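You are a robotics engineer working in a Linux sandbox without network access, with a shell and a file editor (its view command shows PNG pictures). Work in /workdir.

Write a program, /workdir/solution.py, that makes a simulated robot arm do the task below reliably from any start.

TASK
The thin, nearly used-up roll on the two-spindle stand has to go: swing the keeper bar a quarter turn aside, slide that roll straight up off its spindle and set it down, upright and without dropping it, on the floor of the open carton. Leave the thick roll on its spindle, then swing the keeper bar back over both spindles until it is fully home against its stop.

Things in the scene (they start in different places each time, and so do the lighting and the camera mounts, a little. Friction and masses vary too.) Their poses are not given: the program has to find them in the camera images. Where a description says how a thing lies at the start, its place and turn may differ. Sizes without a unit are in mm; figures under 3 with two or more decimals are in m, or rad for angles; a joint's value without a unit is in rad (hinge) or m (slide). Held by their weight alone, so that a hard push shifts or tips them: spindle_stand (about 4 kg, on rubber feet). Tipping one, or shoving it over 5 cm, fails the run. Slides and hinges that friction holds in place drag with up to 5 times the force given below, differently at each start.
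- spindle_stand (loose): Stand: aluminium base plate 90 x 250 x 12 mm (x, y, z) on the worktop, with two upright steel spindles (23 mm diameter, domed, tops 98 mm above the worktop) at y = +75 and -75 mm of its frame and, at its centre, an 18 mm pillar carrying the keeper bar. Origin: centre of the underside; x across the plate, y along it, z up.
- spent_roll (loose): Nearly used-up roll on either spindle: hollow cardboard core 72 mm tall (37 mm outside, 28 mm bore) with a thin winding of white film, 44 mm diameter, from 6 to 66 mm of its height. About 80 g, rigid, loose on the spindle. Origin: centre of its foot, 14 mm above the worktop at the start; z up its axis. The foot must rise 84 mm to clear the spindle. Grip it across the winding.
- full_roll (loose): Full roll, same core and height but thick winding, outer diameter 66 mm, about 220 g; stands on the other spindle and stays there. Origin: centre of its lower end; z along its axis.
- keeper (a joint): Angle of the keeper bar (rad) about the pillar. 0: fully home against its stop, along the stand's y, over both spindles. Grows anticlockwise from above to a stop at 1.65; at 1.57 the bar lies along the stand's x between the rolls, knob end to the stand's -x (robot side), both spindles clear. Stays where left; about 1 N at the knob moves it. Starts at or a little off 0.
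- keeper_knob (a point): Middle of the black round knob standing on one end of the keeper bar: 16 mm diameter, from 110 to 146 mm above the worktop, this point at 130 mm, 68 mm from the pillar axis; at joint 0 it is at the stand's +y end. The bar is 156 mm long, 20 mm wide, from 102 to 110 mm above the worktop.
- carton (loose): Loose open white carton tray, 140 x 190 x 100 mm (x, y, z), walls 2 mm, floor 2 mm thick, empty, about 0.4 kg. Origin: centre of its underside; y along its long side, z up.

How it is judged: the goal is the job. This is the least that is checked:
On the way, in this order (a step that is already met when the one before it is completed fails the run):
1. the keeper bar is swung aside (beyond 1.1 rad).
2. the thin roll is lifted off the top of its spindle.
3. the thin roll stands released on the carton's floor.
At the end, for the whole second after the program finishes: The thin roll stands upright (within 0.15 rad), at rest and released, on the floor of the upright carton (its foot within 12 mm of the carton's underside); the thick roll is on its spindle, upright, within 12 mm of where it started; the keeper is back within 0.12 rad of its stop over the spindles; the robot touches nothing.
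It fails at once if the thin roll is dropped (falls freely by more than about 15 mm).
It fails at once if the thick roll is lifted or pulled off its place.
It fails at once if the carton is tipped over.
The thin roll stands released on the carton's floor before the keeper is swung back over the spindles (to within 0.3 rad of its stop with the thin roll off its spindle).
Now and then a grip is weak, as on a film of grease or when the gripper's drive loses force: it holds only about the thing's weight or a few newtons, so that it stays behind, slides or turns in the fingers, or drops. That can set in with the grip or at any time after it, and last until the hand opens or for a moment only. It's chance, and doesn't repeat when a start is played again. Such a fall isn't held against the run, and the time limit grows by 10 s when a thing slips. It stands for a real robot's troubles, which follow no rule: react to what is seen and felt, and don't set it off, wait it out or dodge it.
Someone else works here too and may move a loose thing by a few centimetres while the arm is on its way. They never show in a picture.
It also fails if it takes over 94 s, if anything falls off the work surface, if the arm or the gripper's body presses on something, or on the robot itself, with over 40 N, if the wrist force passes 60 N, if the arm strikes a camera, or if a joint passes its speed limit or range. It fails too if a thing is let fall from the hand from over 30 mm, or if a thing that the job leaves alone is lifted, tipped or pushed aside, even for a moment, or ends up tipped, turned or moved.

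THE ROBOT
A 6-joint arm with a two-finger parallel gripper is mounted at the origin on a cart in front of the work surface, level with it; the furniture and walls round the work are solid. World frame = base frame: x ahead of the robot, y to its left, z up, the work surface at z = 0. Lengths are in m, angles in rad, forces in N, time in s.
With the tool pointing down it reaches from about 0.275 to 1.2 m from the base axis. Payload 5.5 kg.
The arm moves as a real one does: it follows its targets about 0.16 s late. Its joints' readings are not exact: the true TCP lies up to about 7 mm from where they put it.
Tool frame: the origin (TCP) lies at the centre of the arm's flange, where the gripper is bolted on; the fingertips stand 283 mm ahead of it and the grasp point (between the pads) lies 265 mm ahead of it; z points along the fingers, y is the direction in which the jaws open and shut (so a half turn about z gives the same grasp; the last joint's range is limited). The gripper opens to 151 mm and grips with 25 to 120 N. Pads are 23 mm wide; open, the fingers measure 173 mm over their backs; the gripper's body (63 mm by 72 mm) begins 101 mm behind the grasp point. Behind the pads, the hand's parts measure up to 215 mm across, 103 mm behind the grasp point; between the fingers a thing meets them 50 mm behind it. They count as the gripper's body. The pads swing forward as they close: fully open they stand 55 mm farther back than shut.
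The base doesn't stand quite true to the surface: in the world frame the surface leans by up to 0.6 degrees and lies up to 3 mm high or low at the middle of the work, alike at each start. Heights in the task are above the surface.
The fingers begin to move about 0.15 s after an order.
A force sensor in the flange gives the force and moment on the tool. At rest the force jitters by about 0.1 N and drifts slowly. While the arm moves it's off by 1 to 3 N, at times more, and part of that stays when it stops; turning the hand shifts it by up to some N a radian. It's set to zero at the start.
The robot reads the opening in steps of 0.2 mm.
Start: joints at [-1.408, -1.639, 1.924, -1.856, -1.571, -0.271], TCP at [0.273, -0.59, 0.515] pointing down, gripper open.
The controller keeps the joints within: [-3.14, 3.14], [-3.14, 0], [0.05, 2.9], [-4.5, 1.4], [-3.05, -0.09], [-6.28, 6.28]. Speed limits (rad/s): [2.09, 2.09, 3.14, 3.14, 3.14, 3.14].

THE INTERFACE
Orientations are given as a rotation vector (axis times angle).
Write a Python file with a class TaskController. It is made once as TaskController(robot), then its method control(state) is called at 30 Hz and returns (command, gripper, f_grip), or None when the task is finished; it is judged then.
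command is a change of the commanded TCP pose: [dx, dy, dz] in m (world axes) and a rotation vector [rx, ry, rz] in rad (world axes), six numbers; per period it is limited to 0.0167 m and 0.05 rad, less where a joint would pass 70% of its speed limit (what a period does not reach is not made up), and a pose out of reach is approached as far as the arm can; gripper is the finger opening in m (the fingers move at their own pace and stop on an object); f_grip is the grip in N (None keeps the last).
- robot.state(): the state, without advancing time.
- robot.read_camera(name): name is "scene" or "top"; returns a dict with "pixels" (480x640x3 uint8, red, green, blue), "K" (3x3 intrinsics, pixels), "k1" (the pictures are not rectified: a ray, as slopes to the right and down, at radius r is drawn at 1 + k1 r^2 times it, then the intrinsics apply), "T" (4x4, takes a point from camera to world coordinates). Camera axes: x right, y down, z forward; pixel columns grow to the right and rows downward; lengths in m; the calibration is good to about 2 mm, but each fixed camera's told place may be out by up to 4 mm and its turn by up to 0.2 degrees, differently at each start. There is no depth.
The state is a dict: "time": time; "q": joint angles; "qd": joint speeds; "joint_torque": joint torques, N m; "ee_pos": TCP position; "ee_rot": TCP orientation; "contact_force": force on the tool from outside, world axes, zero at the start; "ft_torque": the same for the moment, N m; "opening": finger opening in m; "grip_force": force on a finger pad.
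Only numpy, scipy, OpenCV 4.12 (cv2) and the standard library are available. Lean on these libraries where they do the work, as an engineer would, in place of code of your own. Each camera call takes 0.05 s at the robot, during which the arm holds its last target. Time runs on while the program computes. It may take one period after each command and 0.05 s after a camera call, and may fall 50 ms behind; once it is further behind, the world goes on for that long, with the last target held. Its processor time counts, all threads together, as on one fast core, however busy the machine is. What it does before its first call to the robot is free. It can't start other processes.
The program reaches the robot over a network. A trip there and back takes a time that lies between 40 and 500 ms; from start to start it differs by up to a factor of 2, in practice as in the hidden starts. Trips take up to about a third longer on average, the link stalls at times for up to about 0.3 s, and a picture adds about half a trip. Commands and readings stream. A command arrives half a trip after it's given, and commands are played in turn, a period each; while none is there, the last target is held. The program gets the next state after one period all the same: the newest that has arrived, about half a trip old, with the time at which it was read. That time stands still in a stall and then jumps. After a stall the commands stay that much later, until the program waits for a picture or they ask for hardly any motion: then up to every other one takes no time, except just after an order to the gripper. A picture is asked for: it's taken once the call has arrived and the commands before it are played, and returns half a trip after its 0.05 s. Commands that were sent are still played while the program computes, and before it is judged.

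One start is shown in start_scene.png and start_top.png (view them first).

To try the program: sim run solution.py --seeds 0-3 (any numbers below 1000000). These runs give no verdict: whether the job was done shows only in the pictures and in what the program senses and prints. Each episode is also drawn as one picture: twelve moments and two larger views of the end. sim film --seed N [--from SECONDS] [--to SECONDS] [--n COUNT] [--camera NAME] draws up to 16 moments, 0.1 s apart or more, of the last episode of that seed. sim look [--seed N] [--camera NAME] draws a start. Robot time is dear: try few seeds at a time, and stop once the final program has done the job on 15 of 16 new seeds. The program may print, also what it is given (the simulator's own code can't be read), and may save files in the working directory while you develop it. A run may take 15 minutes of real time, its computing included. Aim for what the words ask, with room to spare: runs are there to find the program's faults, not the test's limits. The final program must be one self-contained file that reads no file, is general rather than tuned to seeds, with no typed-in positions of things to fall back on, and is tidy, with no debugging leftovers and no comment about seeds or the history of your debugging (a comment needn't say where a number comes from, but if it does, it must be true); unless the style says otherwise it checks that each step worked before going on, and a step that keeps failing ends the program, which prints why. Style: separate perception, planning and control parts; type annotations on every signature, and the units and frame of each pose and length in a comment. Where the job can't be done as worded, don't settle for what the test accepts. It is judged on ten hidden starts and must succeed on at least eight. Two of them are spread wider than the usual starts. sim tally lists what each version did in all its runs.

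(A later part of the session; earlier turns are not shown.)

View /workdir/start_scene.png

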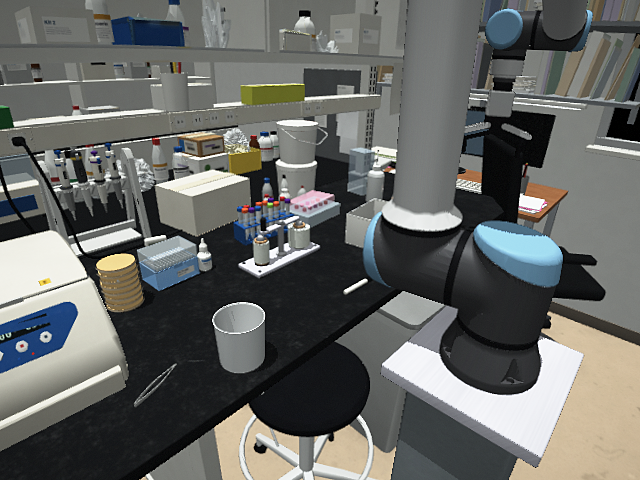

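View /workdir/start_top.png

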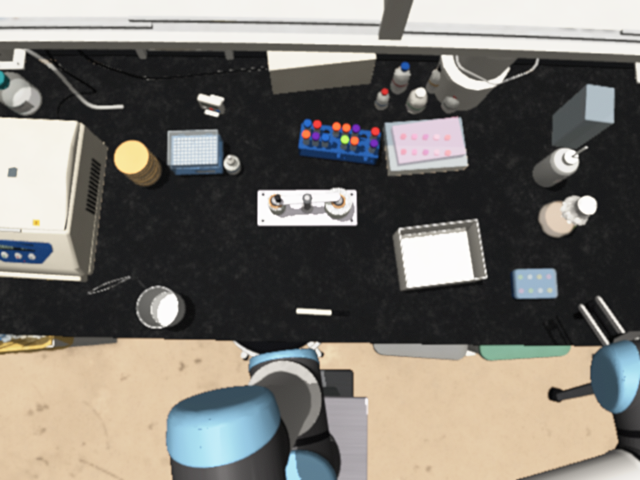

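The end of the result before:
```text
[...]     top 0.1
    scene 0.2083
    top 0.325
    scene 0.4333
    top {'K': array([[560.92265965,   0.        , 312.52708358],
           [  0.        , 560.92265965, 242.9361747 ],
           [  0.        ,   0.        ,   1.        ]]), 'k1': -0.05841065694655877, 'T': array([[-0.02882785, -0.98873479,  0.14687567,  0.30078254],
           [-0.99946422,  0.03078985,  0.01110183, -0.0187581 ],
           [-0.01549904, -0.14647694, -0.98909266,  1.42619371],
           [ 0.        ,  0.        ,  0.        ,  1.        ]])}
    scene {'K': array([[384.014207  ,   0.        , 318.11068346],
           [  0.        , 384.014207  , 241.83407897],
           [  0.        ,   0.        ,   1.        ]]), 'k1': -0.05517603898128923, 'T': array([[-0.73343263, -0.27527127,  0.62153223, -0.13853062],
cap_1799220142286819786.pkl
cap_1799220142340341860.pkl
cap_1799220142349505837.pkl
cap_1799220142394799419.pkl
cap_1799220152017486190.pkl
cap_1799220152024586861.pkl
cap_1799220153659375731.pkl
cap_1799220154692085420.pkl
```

```bash
cd /workdir; grep -E "^    (top|scene) [0-9]" cap.log | paste - - - -; cat > v.py <<'E'
import cv2,numpy as np,pickle,glob
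def proj(c,P):
    P=np.asarray(P,float);T=c['T'];q=(P-T[:3,3])@T[:3,:3];s=q[...,:2]/q[...,2:]
    s=s*(1+c['k1']*(s**2).sum(-1,keepdims=True));return s*c['K'][0,0]+c['K'][:2,2]
if __name__=='__main__':
  rows=[]
  for f in sorted(glob.glob('data/cap*')):
    d=pickle.load(open(f,'rb'));c=d['top'][0]
    g=cv2.cvtColor(c['pixels'],cv2.COLOR_RGB2GRAY)
    n,l,st,ce=cv2.connectedComponentsWithStats((g>90).astype(np.uint8))
    i=[i for i in range(n) if 190<ce[i][0]<360 and 180<ce[i][1]<290 and st[i,4]>2000][0]
    x,y=ce[i].astype(int)
    a=cv2.resize(c['pixels'][y-40:y+40,x-64:x+64,::-1],None,fx=5,fy=5,interpolation=cv2.INTER_CUBIC)
    T=c['T'];r=T[:3,:3]@np.r_[(ce[i]-c['K'][:2,2])/c['K'][0,0],1];P=T[:3,3]-r*T[2,3]/r[2];print(P)
    x,y=proj(d['scene'][0],P+[0,0,.06]).astype(int)
    b=cv2.resize(d['scene'][0]['pixels'][y-40:y+40,x-64:x+64,::-1],None,fx=5,fy=5,interpolation=cv2.INTER_CUBIC)
    rows.append(np.hstack([a,b]))
    print(np.std(d['top'][0]['pixels'].astype(float)-d['top'][1]['pixels']))
  cv2.imwrite('m.png',np.vstack(rows[:4]));cv2.imwrite('m2.png',np.vstack(rows[4:]))
E
python3 v.py
```

View /workdir/m.png

View /workdir/m2.png

```text
    top 0.1	    scene 0.2167	    top 0.3333	    scene 0.45
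    top 0.1167	    scene 0.2667	    top 0.4083	    scene 0.5583
    top 0.1	    scene 0.2083	    top 0.325	    scene 0.4333
    top 0.125	    scene 0.275	    top 0.4333	    scene 0.5833
    top 0.1083	    scene 0.2583	    top 0.4083	    scene 0.55
    top 0.1	    scene 0.225	    top 0.3417	    scene 0.4667
    top 0.125	    scene 0.275	    top 0.4333	    scene 0.5917
    top 0.1167	    scene 0.2583	    top 0.4083	    scene 0.5583
[ 0.57855651 -0.07120021  0.        ]
0.8260290328286304
[ 0.59778473 -0.0520222   0.        ]
0.8211320158190518
[ 0.60019342 -0.05450585  0.        ]
0.8490277530800446
[ 0.58478909 -0.07789898  0.        ]
0.8442590429105199
[ 0.59324878 -0.09698316  0.        ]
0.8132601943762897
[ 0.57853951 -0.06914051  0.        ]
0.8117627771428158
[ 0.58908891 -0.09404406  0.        ]
0.7911291226937809
[ 0.59707515 -0.08728997  0.        ]
0.8398125006628142
```

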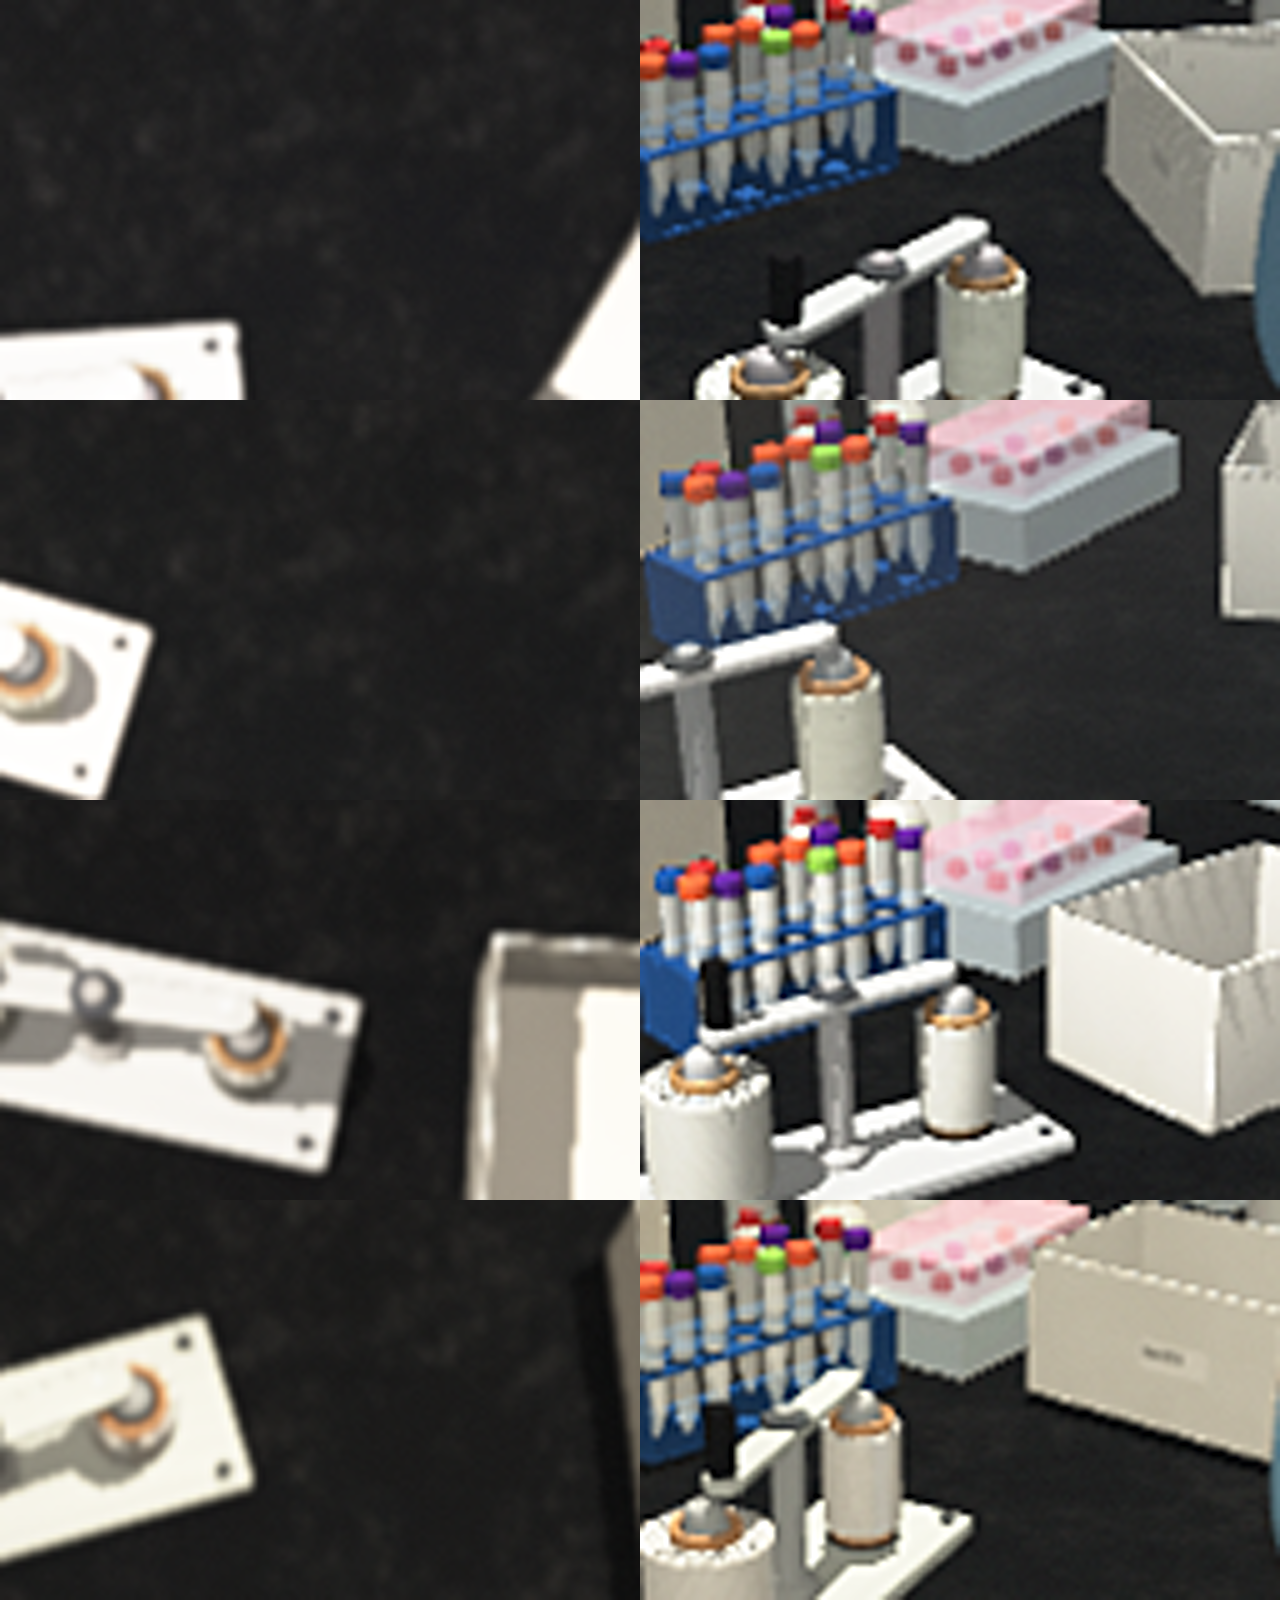

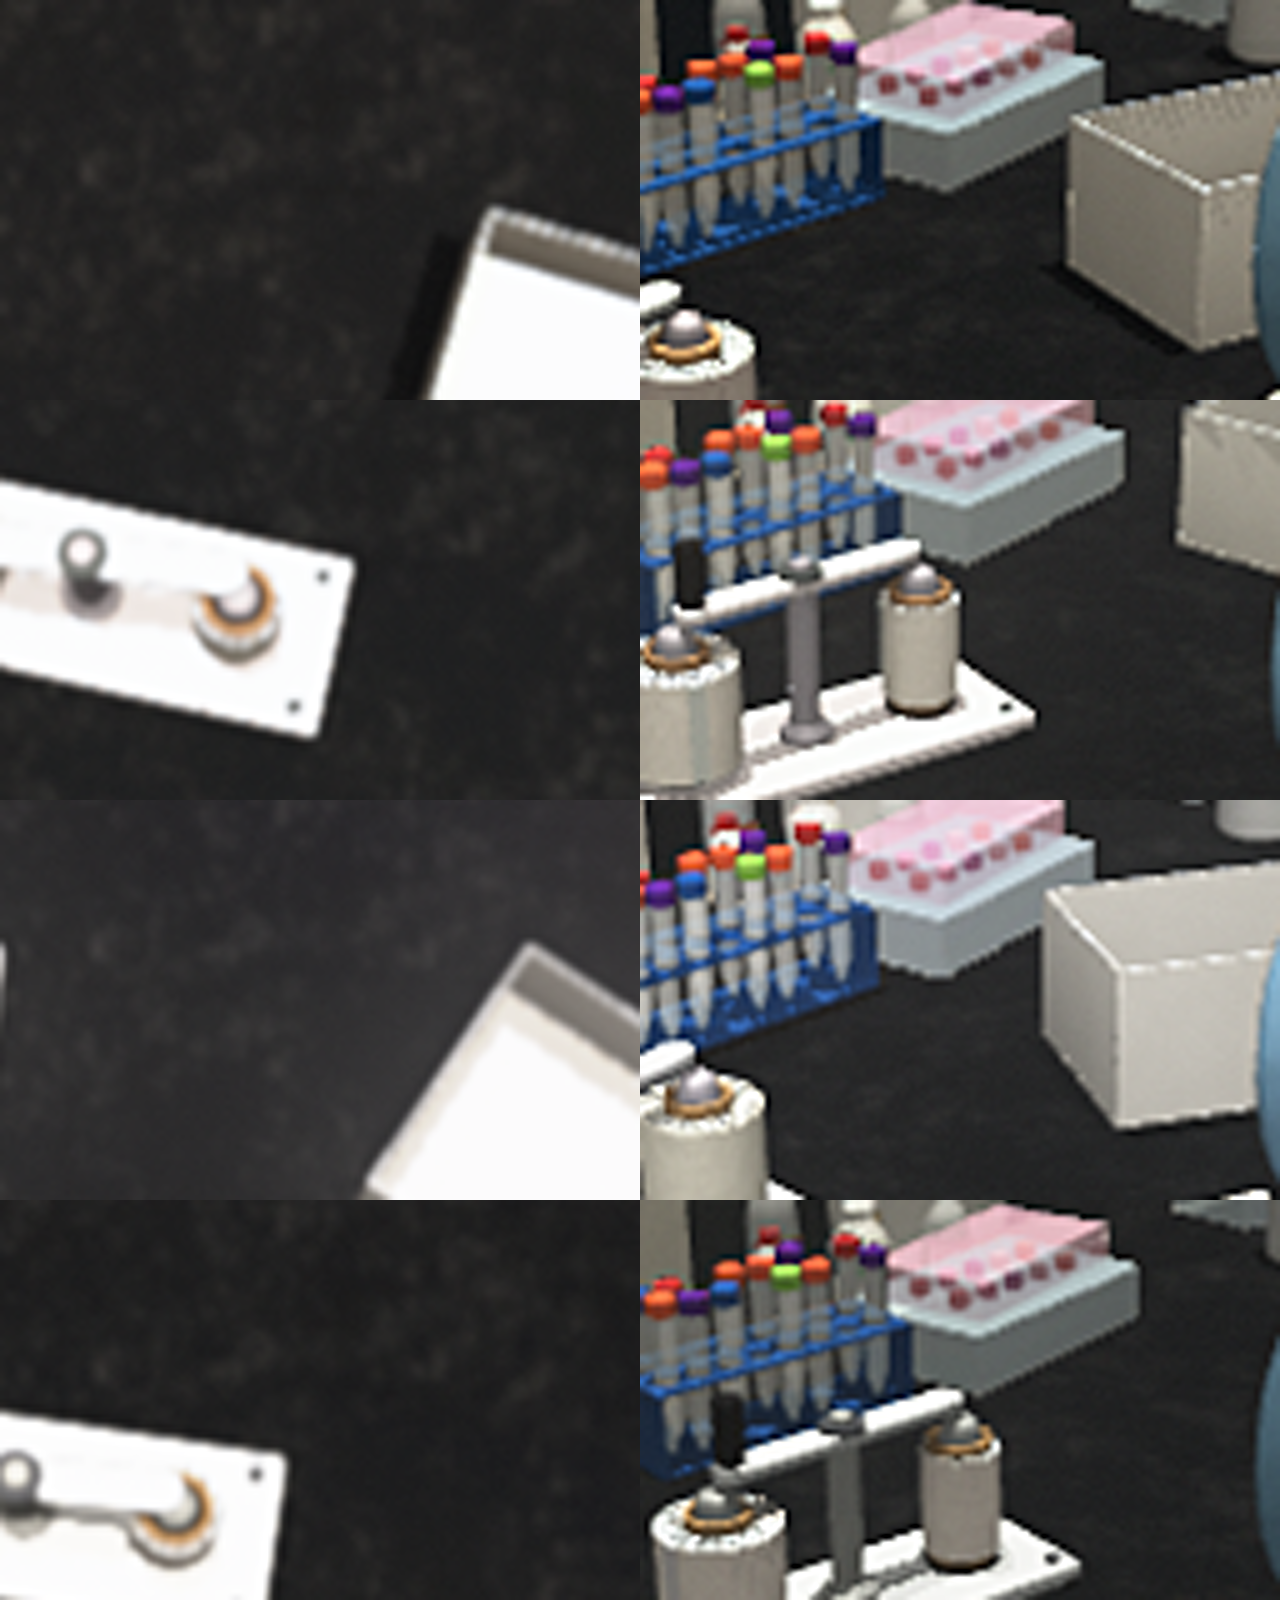

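```bash
cd /workdir; sed -i 's/for i in range(n) if/for i in range(1,n) if/' v.py; python3 v.py
```

View /workdir/m.png

View /workdir/m2.png

```text
[0.46657011 0.09822287 0.        ]
0.8260290328286304
[0.57624774 0.16950475 0.        ]
0.8211320158190518
[0.58887428 0.05940508 0.        ]
0.8490277530800446
[0.55560841 0.09141823 0.        ]
0.8442590429105199
[0.5454553  0.24082643 0.        ]
0.8132601943762897
[0.58714273 0.04878435 0.        ]
0.8117627771428158
[0.58038118 0.20108482 0.        ]
0.7911291226937809
[0.54582178 0.06414535 0.        ]
0.8398125006628142
```

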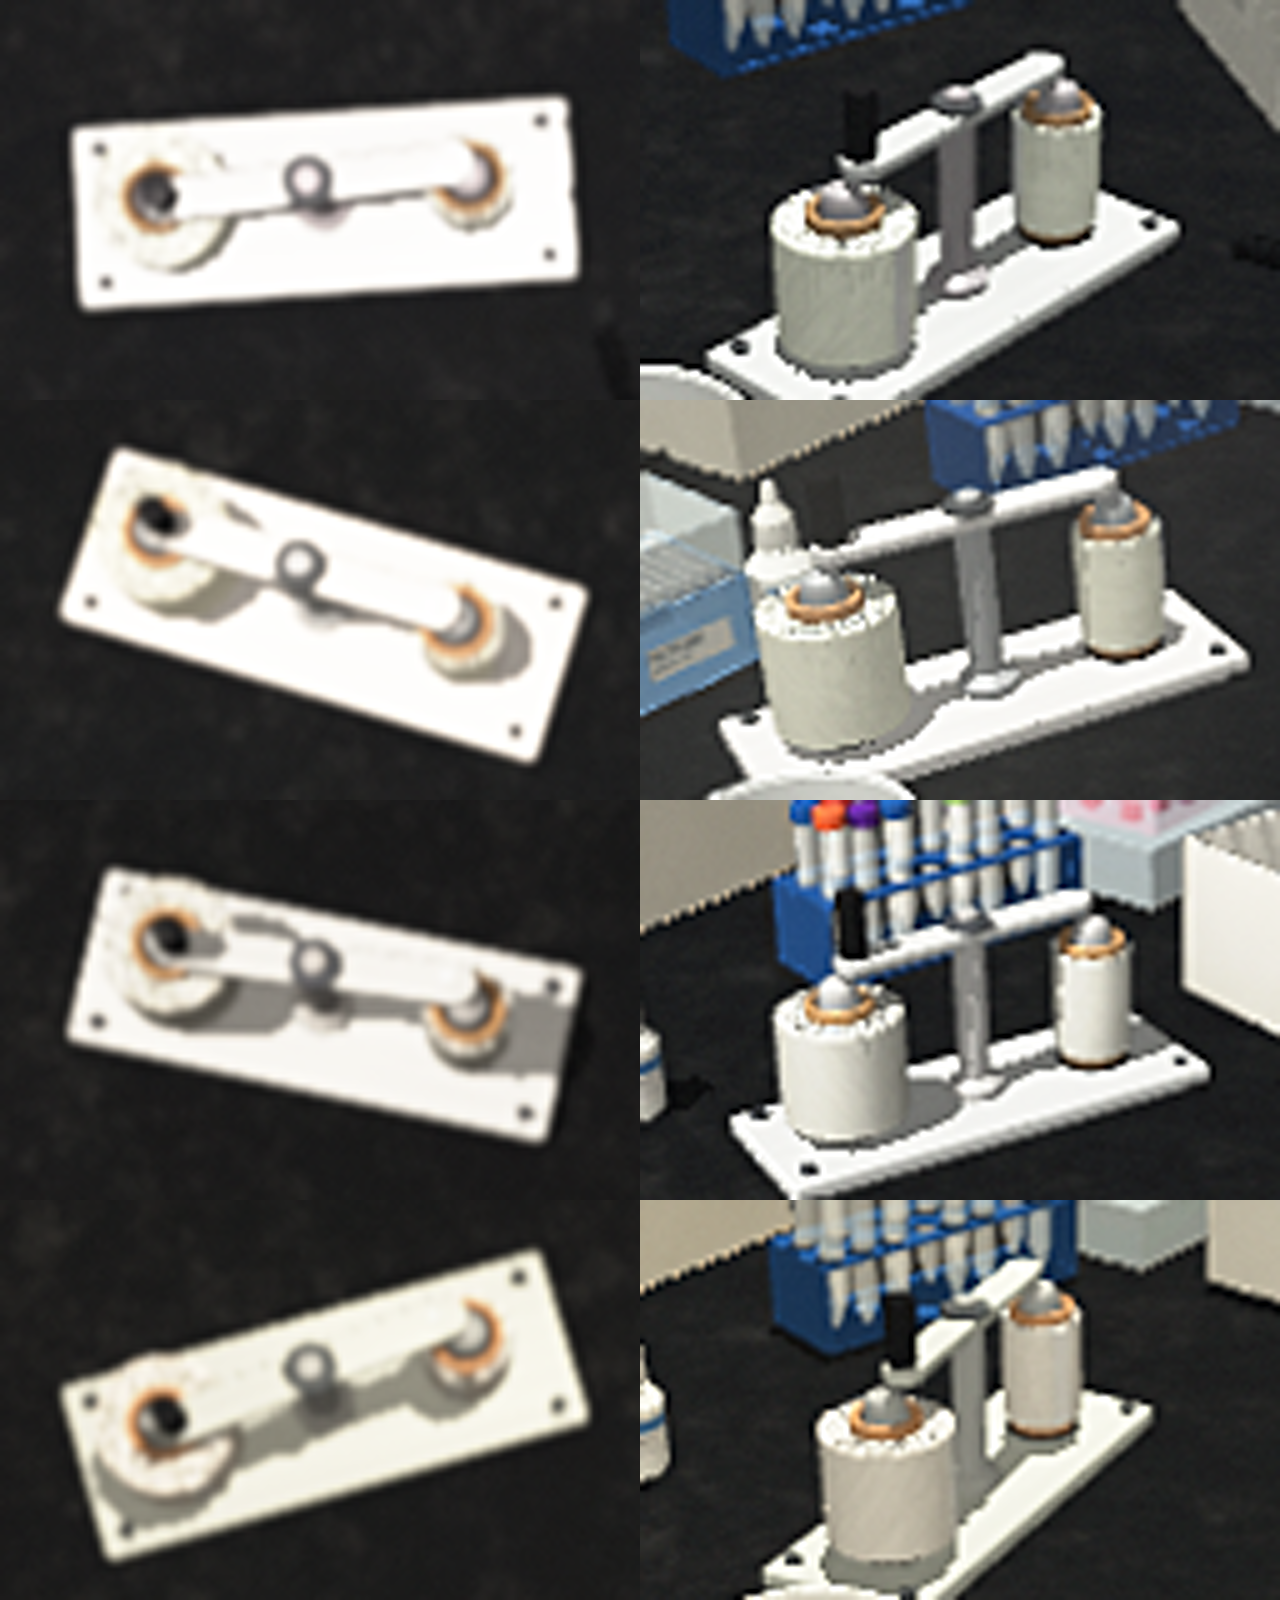

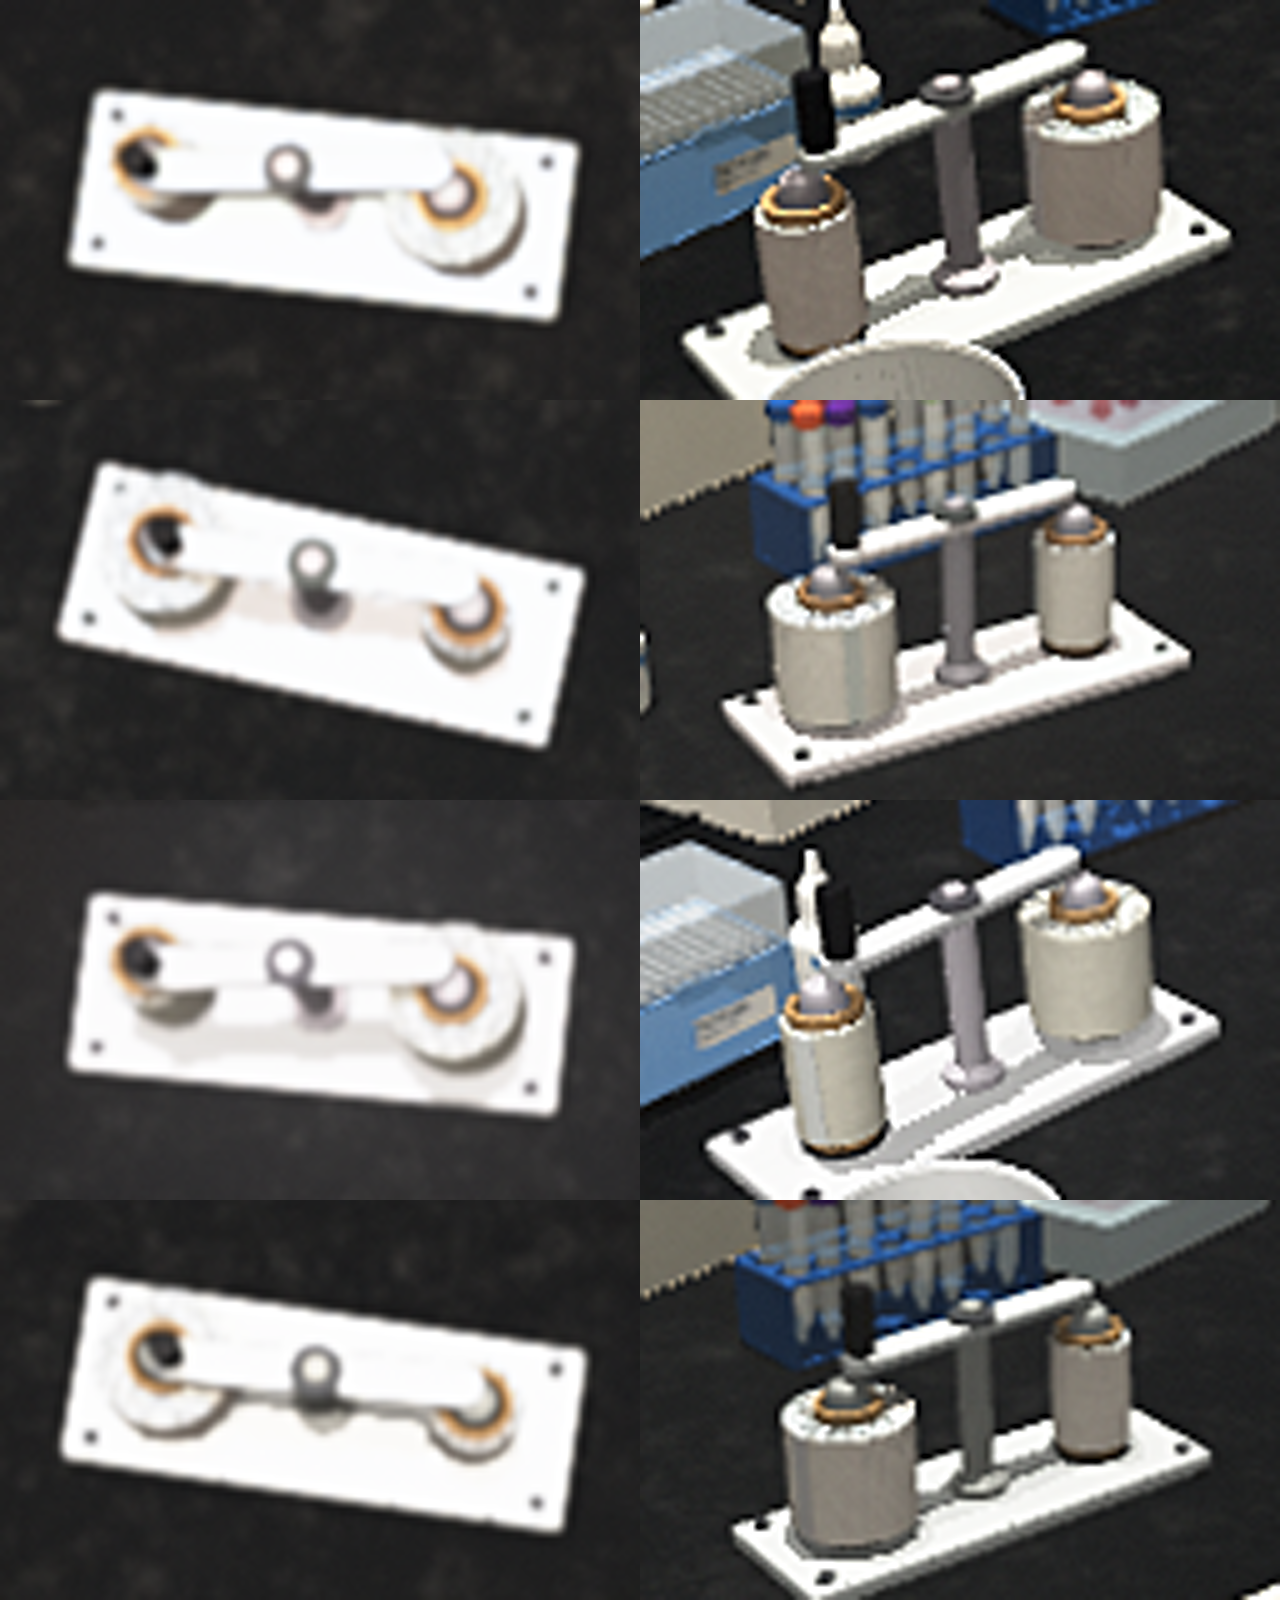

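```bash
cd /workdir; cat > p0_head.py <<'E'
"""Take the spent roll off the two-spindle stand and stand it in the carton.

Units are m, rad, N and s throughout. Unless a comment says otherwise, positions
are in the world (robot base) frame, and a yaw is anticlockwise about world z.
"""
from __future__ import annotations

from dataclasses import dataclass, replace
from typing import Any, Callable, Generator, Optional

import cv2
import numpy as np
from scipy.optimize import least_squares
from scipy.spatial.transform import Rotation

cv2.setNumThreads(1)

Array = np.ndarray

# ----------------------------------------------------------------------------
# The things (m; heights above the worktop, radii about the part's own axis)
# ----------------------------------------------------------------------------
PLATE_SIZE = (0.090, 0.250, 0.012)   # stand frame x, y, z
CARTON_SIZE = (0.140, 0.190, 0.100)  # carton frame x, y, z
CARTON_FLOOR = 0.002
SPINDLE_Y = 0.075                    # stand frame, either sign
SPINDLE_TOP = 0.098
ROLL_FOOT = 0.014                    # of a roll on its spindle
ROLL_HEIGHT = 0.072
CORE_RADIUS = 0.0185
THIN_RADIUS = 0.022
THICK_RADIUS = 0.033
BAR_HALF_LENGTH = 0.078
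BAR_TOP = 0.110
KNOB_ARM = 0.068                     # from the pillar's axis
KNOB_RADIUS = 0.008
KNOB_TOP = 0.146
KEEPER_ASIDE = 1.57                  # rad, keeper joint
KEEPER_FAR_STOP = 1.65               # rad, keeper joint

UP = np.array([0.0, 0.0, 1.0])


def heading(yaw: float) -> Array:
    """Horizontal unit vector (world) at a yaw (rad)."""
    return np.array([np.cos(yaw), np.sin(yaw), 0.0])


def wrap(angle: float, period: float) -> float:
    """The angle (rad) brought within half a period (rad) of zero."""
    return (angle + period / 2) % period - period / 2


@dataclass(frozen=True)
class Pose:
    """A thing's frame on the worktop: origin (m, world) and yaw of its x axis (rad)."""
    x: float
    y: float
    yaw: float

    def world(self, local: Any) -> Array:
        """Points (..., 3) in m, from this frame to the world."""
        c, s = np.cos(self.yaw), np.sin(self.yaw)
        turn = np.array([[c, s, 0.0], [-s, c, 0.0], [0.0, 0.0, 1.0]])
        return np.asarray(local, float) @ turn + [self.x, self.y, 0.0]

    def distance(self, other: Pose) -> float:
        """How far (m) a point 0.1 m from the origin differs at most between two box poses."""
        turn = abs(wrap(self.yaw - other.yaw, np.pi))
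        return float(np.hypot(self.x - other.x, self.y - other.y) + 0.1 * turn)


def on_keeper(angle: float, along: Any, across: Any, height: Any) -> Array:
    """Stand-frame points (m) of the keeper at a joint angle (rad).

    `along` runs from the pillar to the knob, `across` in the opening direction.
    """
    c, s = np.cos(angle), np.sin(angle)
    return np.stack(np.broadcast_arrays(-s * along - c * across, c * along - s * across, height), -1)


E
cat > p1_perc.py <<'E'
# ----------------------------------------------------------------------------
# Perception
# ----------------------------------------------------------------------------
SEARCH_CENTRE = np.array([0.55, 0.0])  # m, world: middle of the worktop within reach
SEARCH_RADIUS = 0.62                   # m


class View:
    """One calibrated picture."""

    def __init__(self, shot: dict[str, Any]) -> None:
        self.rgb = shot["pixels"].astype(np.float32)
        self.grey = cv2.cvtColor(self.rgb, cv2.COLOR_RGB2GRAY)
        self.intrinsics = np.asarray(shot["K"], float)  # pixels
        self.k1 = float(shot["k1"])
        self.axes = np.asarray(shot["T"], float)[:3, :3]  # camera to world
        self.eye = np.asarray(shot["T"], float)[:3, 3]    # m, world
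        self.dark_level = 85.0  # grey value that parts the black worktop from white things

    def project(self, points: Array) -> Array:
        """Pixels (..., 2) of world points (..., 3) in m."""
        local = (points - self.eye) @ self.axes
        slope = local[..., :2] / np.maximum(local[..., 2:], 1e-3)
        r2 = np.minimum((slope ** 2).sum(-1, keepdims=True), 3.0)
        return slope * (1 + self.k1 * r2) * np.diag(self.intrinsics)[:2] + self.intrinsics[:2, 2]

    def sample(self, layer: Array, points: Array, shift: Any = 0.0) -> Array:
        """Values of an image layer at world points (..., 3) in m, moved by `shift` pixels."""
        pixels = (self.project(points) + shift).astype(np.float32)
        grid = pixels.reshape(-1, pixels.shape[-2], 2)
        values = cv2.remap(layer, grid, None, cv2.INTER_LINEAR)
        return values.reshape(pixels.shape[:-1] + layer.shape[2:])

    def bright(self) -> Array:
        """Layer: 1 where the picture is lighter than the worktop."""
        return (self.grey > self.dark_level).astype(np.float32)

    def white(self) -> Array:
        """Layer: 1 where the picture is bright and has no colour beyond the light's tint."""
        r, g, b = cv2.split(self.rgb)
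        plain = (np.abs((r + b) / 2 - g) < 0.045 * g + 2) & (np.abs(r - b) < 0.2 * g)
        return self.bright() * plain

    def cardboard(self) -> Array:
        """Layer: 0 to 1, how much a pixel has the orange-brown of a roll's core."""
        r, g, b = cv2.split(self.rgb)
        hue_fits = (r - g > 0.25 * (r - b)) & (g - b > 0.25 * (r - b))
        return np.clip(((r - b) / (r + 20) - 0.15) / 0.2, 0, 1) * hue_fits


def box_sides(size: tuple[float, float, float]) -> list[tuple[Array, Array, float, float]]:
    """Per side of a box, in its frame: outward normal, direction, offset (m), half length (m)."""
    ex, ey = np.eye(3)[:2]
    half_x, half_y = size[0] / 2, size[1] / 2
    return [(ex, ey, half_x, half_y), (-ex, ey, half_x, half_y),
            (ey, ex, half_y, half_x), (-ey, ex, half_y, half_x)]


def search_box(view: View, size: tuple[float, float, float], centre: Array, radius: float) -> Pose:
    """Coarse pose of the white box (size in m) that best fits within `radius` (m) of `centre`."""
    cell, band = 0.004, 0.006  # m: grid step, and how far to either side of an edge to look
    count = int((radius + max(size) / 2 + 0.02) / cell)
    ticks = np.arange(-count, count + 1) * cell
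    gx, gy = np.meshgrid(ticks, ticks)
    bright = view.bright()

    def plan(layer: Array, height: float) -> Array:
        return view.sample(layer, np.dstack([gx + centre[0], gy + centre[1], np.full_like(gx, height)]))

    plans = np.dstack([plan(bright, 0.0), plan(bright, size[2]), plan(view.white(), size[2] / 2)])

    def moved(layer: Array, by: Array) -> Array:
        return np.roll(layer, tuple(-np.rint(by[1::-1] / cell).astype(int)), (0, 1))

    best, best_pose = -np.inf, Pose(0.0, 0.0, 0.0)
    in_range = np.hypot(gx, gy) <= radius
    for yaw in np.radians(np.arange(-90, 90, 5)):
        frame = Pose(centre[0], centre[1], yaw)
        turn = cv2.getRotationMatrix2D((count, count), float(np.degrees(yaw)), 1.0)
        low, high, white = cv2.split(cv2.warpAffine(plans, turn, gx.shape))
        eye = Pose(0.0, 0.0, -yaw).world(view.eye - [centre[0], centre[1], 0.0])
        score = 4 * cv2.blur(white, (int(size[0] / cell) - 2, int(size[1] / cell) - 2))
        for normal, along, offset, half in box_sides(size):
            kernel = tuple(int(k) for k in np.maximum(along[:2] * 2 * half / cell - 2, 1))
            low_edge, high_edge = (
                cv2.blur(moved(p, normal * (offset - band)) * (1 - moved(p, normal * (offset + band))), kernel)
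                for p in (low, high))
            faces_camera = (eye[0] - gx) * normal[0] + (eye[1] - gy) * normal[1] > offset
            score += np.where(faces_camera, low_edge, high_edge)
        _, value, _, (col, row) = cv2.minMaxLoc(score, in_range.astype(np.uint8))
        if value > best:
            x, y, _ = frame.world([ticks[col], ticks[row], 0.0])
            best, best_pose = value, Pose(x, y, yaw)
    return best_pose


def fit_box(view: View, size: tuple[float, float, float], pose: Pose) -> tuple[Pose, Array]:
    """Refine a box's pose on its outline against the dark worktop.

    Returns the pose and, per side, the share of the outline found where the pose puts it.
    """
    per_side, support = 24, np.zeros(4)
    for span in (0.016, 0.009):  # m, searched to either side of the outline
        points, normals = [], []  # box frame
        for normal, along, offset, half in box_sides(size):
            towards_eye = (view.eye - pose.world(normal * offset)) @ (pose.world(normal) - pose.world([0, 0, 0]))
            height = 0.0 if towards_eye > 0 else size[2]
            points.append(normal * offset + UP * height + np.outer(np.linspace(-0.9, 0.9, per_side) * half, along))
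            normals.append(np.tile(normal, (per_side, 1)))
        points, normals = np.vstack(points), np.vstack(normals)
        steps = np.arange(-span, span, 0.0005)
        grey = view.sample(view.grey, pose.world(points[:, None] + normals[:, None] * steps[:, None]))
        lag = 6  # samples to either side over which an edge is blurred
        inner, outer = grey[:, :-2 * lag], grey[:, 2 * lag:]
        drop = np.where(outer < view.dark_level, inner - outer, 0.0)
        weight = np.maximum(drop - 0.7 * drop.max(1, keepdims=True), 0.0) + 1e-9
        found = drop.max(1) > 35
        if found.sum() < per_side:
            return pose, np.zeros(4)
        edge = (weight @ steps[lag:-lag]) / weight.sum(1)
        seen = pose.world(points + normals * edge[:, None])

        def misfit(p: Array) -> Array:
            local = Pose(0.0, 0.0, -p[2]).world(seen - [p[0], p[1], 0.0])
            return ((local - points) * normals).sum(1)

        solution = least_squares(lambda p: misfit(p)[found], [pose.x, pose.y, pose.yaw],
                                 loss="cauchy", f_scale=0.0015, x_scale=[1, 1, 10], max_nfev=20).x
        pose = Pose(*solution)
        support = (found & (np.abs(misfit(solution)) < 0.003)).reshape(4, -1).mean(1)
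    return pose, support


def find_box(view: View, size: tuple[float, float, float], near: Optional[Pose]) -> Optional[Pose]:
    """Pose of a white box in the top view, looked for round `near` if that is given."""
    centre, radius = (SEARCH_CENTRE, SEARCH_RADIUS) if near is None else (np.array([near.x, near.y]), 0.09)
    pose, support = fit_box(view, size, search_box(view, size, centre, radius))
    if support.mean() < 0.5 or min(support[:2].max(), support[2:].max()) < 0.5:
        return None
    return replace(pose, yaw=wrap(pose.yaw, np.pi))


def keeper_angle(top: View, stand: Pose) -> tuple[float, float]:
    """Keeper angle (rad) in the top view, and how well (0 to 1) a white bar with a black knob fits."""
    angles = np.arange(-0.2, KEEPER_FAR_STOP + 0.2, 0.01)
    along, across = np.meshgrid(np.r_[np.linspace(-0.074, -0.02, 14), np.linspace(0.02, 0.05, 8)],
                                np.linspace(-0.009, 0.009, 7))
    ring = np.linspace(0, 2 * np.pi, 12, endpoint=False)
    level, ring = np.meshgrid(np.linspace(BAR_TOP + 0.012, KNOB_TOP, 3), ring)
    bar = np.array([on_keeper(a, along.ravel(), across.ravel(), BAR_TOP) for a in angles])
    knob = np.array([on_keeper(a, KNOB_ARM + 0.005 * np.cos(ring.ravel()), 0.005 * np.sin(ring.ravel()),
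                               level.ravel()) for a in angles])
    lightness = np.clip((top.grey - 40) / 150, 0, 1)
    fit = top.sample(lightness, stand.world(bar)).mean(1) - top.sample(lightness, stand.world(knob)).mean(1)
    return float(angles[fit.argmax()]), float(fit.max())


def core_rim(centre: Array) -> Array:
    """World points (m) round the end face of an upright core whose centre (m, world) is given."""
    turn = np.linspace(0, 2 * np.pi, 24, endpoint=False)
    return centre + (CORE_RADIUS - 0.002) * np.stack([np.cos(turn), np.sin(turn), 0 * turn], 1)


def match_rim(view: View, rim: Array, span: float) -> tuple[Array, float]:
    """Pixel shift within `span` pixels that lays world points (m) on cardboard, and the share on it."""
    ticks = np.arange(-span, span + 0.1, 0.5)
    shifts = np.stack(np.meshgrid(ticks, ticks), -1).reshape(-1, 1, 2)
    share = view.sample(view.cardboard(), rim, shifts).mean(1)
    return shifts[share.argmax(), 0], float(share.max())


def thin_side(scene: View, stand: Pose) -> tuple[int, float]:
    """Sign of the stand's y on which the thin roll sits, and the margin (grey levels) of that choice."""
    tops = {side: stand.world([0.0, side * SPINDLE_Y, ROLL_FOOT + ROLL_HEIGHT]) for side in (1, -1)}
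    shift, _ = match_rim(scene, np.vstack([core_rim(top) for top in tops.values()]), 8)
    lateral = np.arange(-0.045, 0.0451, 0.001)  # m, across the line of sight
    thinness = {}
    for side, top in tops.items():
        across = np.cross(top - scene.eye, UP)
        points = top + np.linspace(-0.045, -0.010, 12)[:, None, None] * UP \
            + lateral[:, None] * across / np.linalg.norm(across)
        colour = scene.sample(scene.rgb, points, shift)
        edge = np.abs(colour[:, 4:] - colour[:, :-4]).mean(2).mean(0)

        def outline(radius: float) -> float:
            return sum(edge[np.abs(lateral[2:-2] - sign * radius) < 0.003].max() for sign in (1, -1))

        thinness[side] = outline(THIN_RADIUS) - outline(THICK_RADIUS)
    margin = float(thinness[1] - thinness[-1])
    return (1 if margin > 0 else -1), abs(margin)


E
cat > t1.py <<'E'
import pickle,glob,time,sys
exec(open('p0_head.py').read()+open('p1_perc.py').read())
ims=[]
for f in sorted(glob.glob('data/cap*')):
    d=pickle.load(open(f,'rb'));top=View(d['top'][0]);sc=View(d['scene'][0])
    t=time.process_time();s=find_box(top,PLATE_SIZE,None);t1=time.process_time();c=find_box(top,CARTON_SIZE,None);t2=time.process_time();c2=find_box(top,CARTON_SIZE,c);t3=time.process_time()
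    print(np.round([s.x,s.y,s.yaw,c.x,c.y,c.yaw],3),np.round([t1-t,t3-t2],2),fit_box(top,PLATE_SIZE,s)[1].round(1),fit_box(top,CARTON_SIZE,c)[1].round(1),np.round(keeper_angle(top,s),2),thin_side(sc,s))
    s2,su=fit_box(sc,PLATE_SIZE,s);print('   scene',np.round([s2.x-s.x,s2.y-s.y,s2.yaw-s.yaw],4),su.round(1))
    im=cv2.resize(d['top'][0]['pixels'][:,:,::-1],None,fx=2,fy=2)
    for p,z in((s,PLATE_SIZE),(c,CARTON_SIZE)):
        P=p.world(np.array([[1,1,2],[1,-1,2],[-1,-1,2],[-1,1,2]])*z/2)
        cv2.polylines(im,[np.rint((top.project(P)*2+.5)*16).astype(np.int32)],True,(0,0,255),1,cv2.LINE_AA,4)
    ims.append(im[280:640,320:1100])
cv2.imwrite('m.png',np.vstack([np.hstack(ims[i:i+2]) for i in range(0,8,2)]))
E
python3 -c "
import runpy;runpy.run_path('t1.py',run_name='__main__')" 2>&1 | tail -30
```

View /workdir/m.png

```text
[ 0.466  0.099  0.049  0.516 -0.286  1.013] [0.31 0.04] [1. 1. 1. 1.] [1. 1. 1. 1.] [0.05 0.77] (-1, 346.7417907714844)
   scene [ 0.0088 -0.0028 -0.0047] [0.4 1.  0.7 0.6]
[ 0.576  0.17  -0.289  0.507 -0.345 -1.097] [0.31 0.04] [1. 1. 1. 1.] [1. 1. 0. 1.] [0.   0.82] (-1, 343.06182861328125)
   scene [-0.0019 -0.0057 -0.0187] [0.1 0.8 0.5 1. ]
[ 0.588  0.06  -0.247  0.534 -0.224 -0.097] [0.31 0.03] [1. 1. 1. 1.] [1. 1. 1. 1.] [0.08 0.84] (-1, 378.07916259765625)
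   scene [-0.0053  0.0004 -0.0182] [0. 1. 1. 0.]
[ 0.555  0.092  0.266  0.576 -0.303 -1.485] [0.33 0.05] [1. 1. 1. 1.] [1. 1. 1. 1.] [0.13 0.94] (-1, 236.92210388183594)
   scene [ 0.0049 -0.002  -0.0006] [0.3 0.9 0.  0.5]
[ 0.545  0.241 -0.132  0.474 -0.242 -0.324] [0.36 0.03] [1. 1. 1. 1.] [1. 1. 1. 1.] [0.13 0.79] (1, 266.8448181152344)
   scene [ 0.012  -0.0059 -0.0024] [0.3 0.5 0.8 0.8]
[ 0.586  0.049 -0.257  0.531 -0.417 -1.533] [0.3  0.03] [1. 1. 1. 1.] [1. 1. 1. 1.] [0.09 0.87] (-1, 292.7178039550781)
   scene [ 0.0111 -0.0063 -0.0122] [0.4 1.  1.  1. ]
[ 0.58   0.202 -0.074  0.49  -0.232 -0.578] [0.3  0.03] [0.9 1.  1.  1. ] [1.  1.  0.1 1. ] [0.15 0.78] (1, 332.10113525390625)
   scene [ 0.0106 -0.0071 -0.0049] [0.5 0.6 1.  0.7]
[ 0.545  0.064 -0.164  0.434 -0.377 -0.684] [0.3  0.03] [1. 1. 1. 1.] [1. 1. 1. 1.] [0.07 0.82] (-1, 258.7747802734375)
   scene [-0.0009 -0.0013 -0.0198] [0.1 1.  0.  0.9]
```

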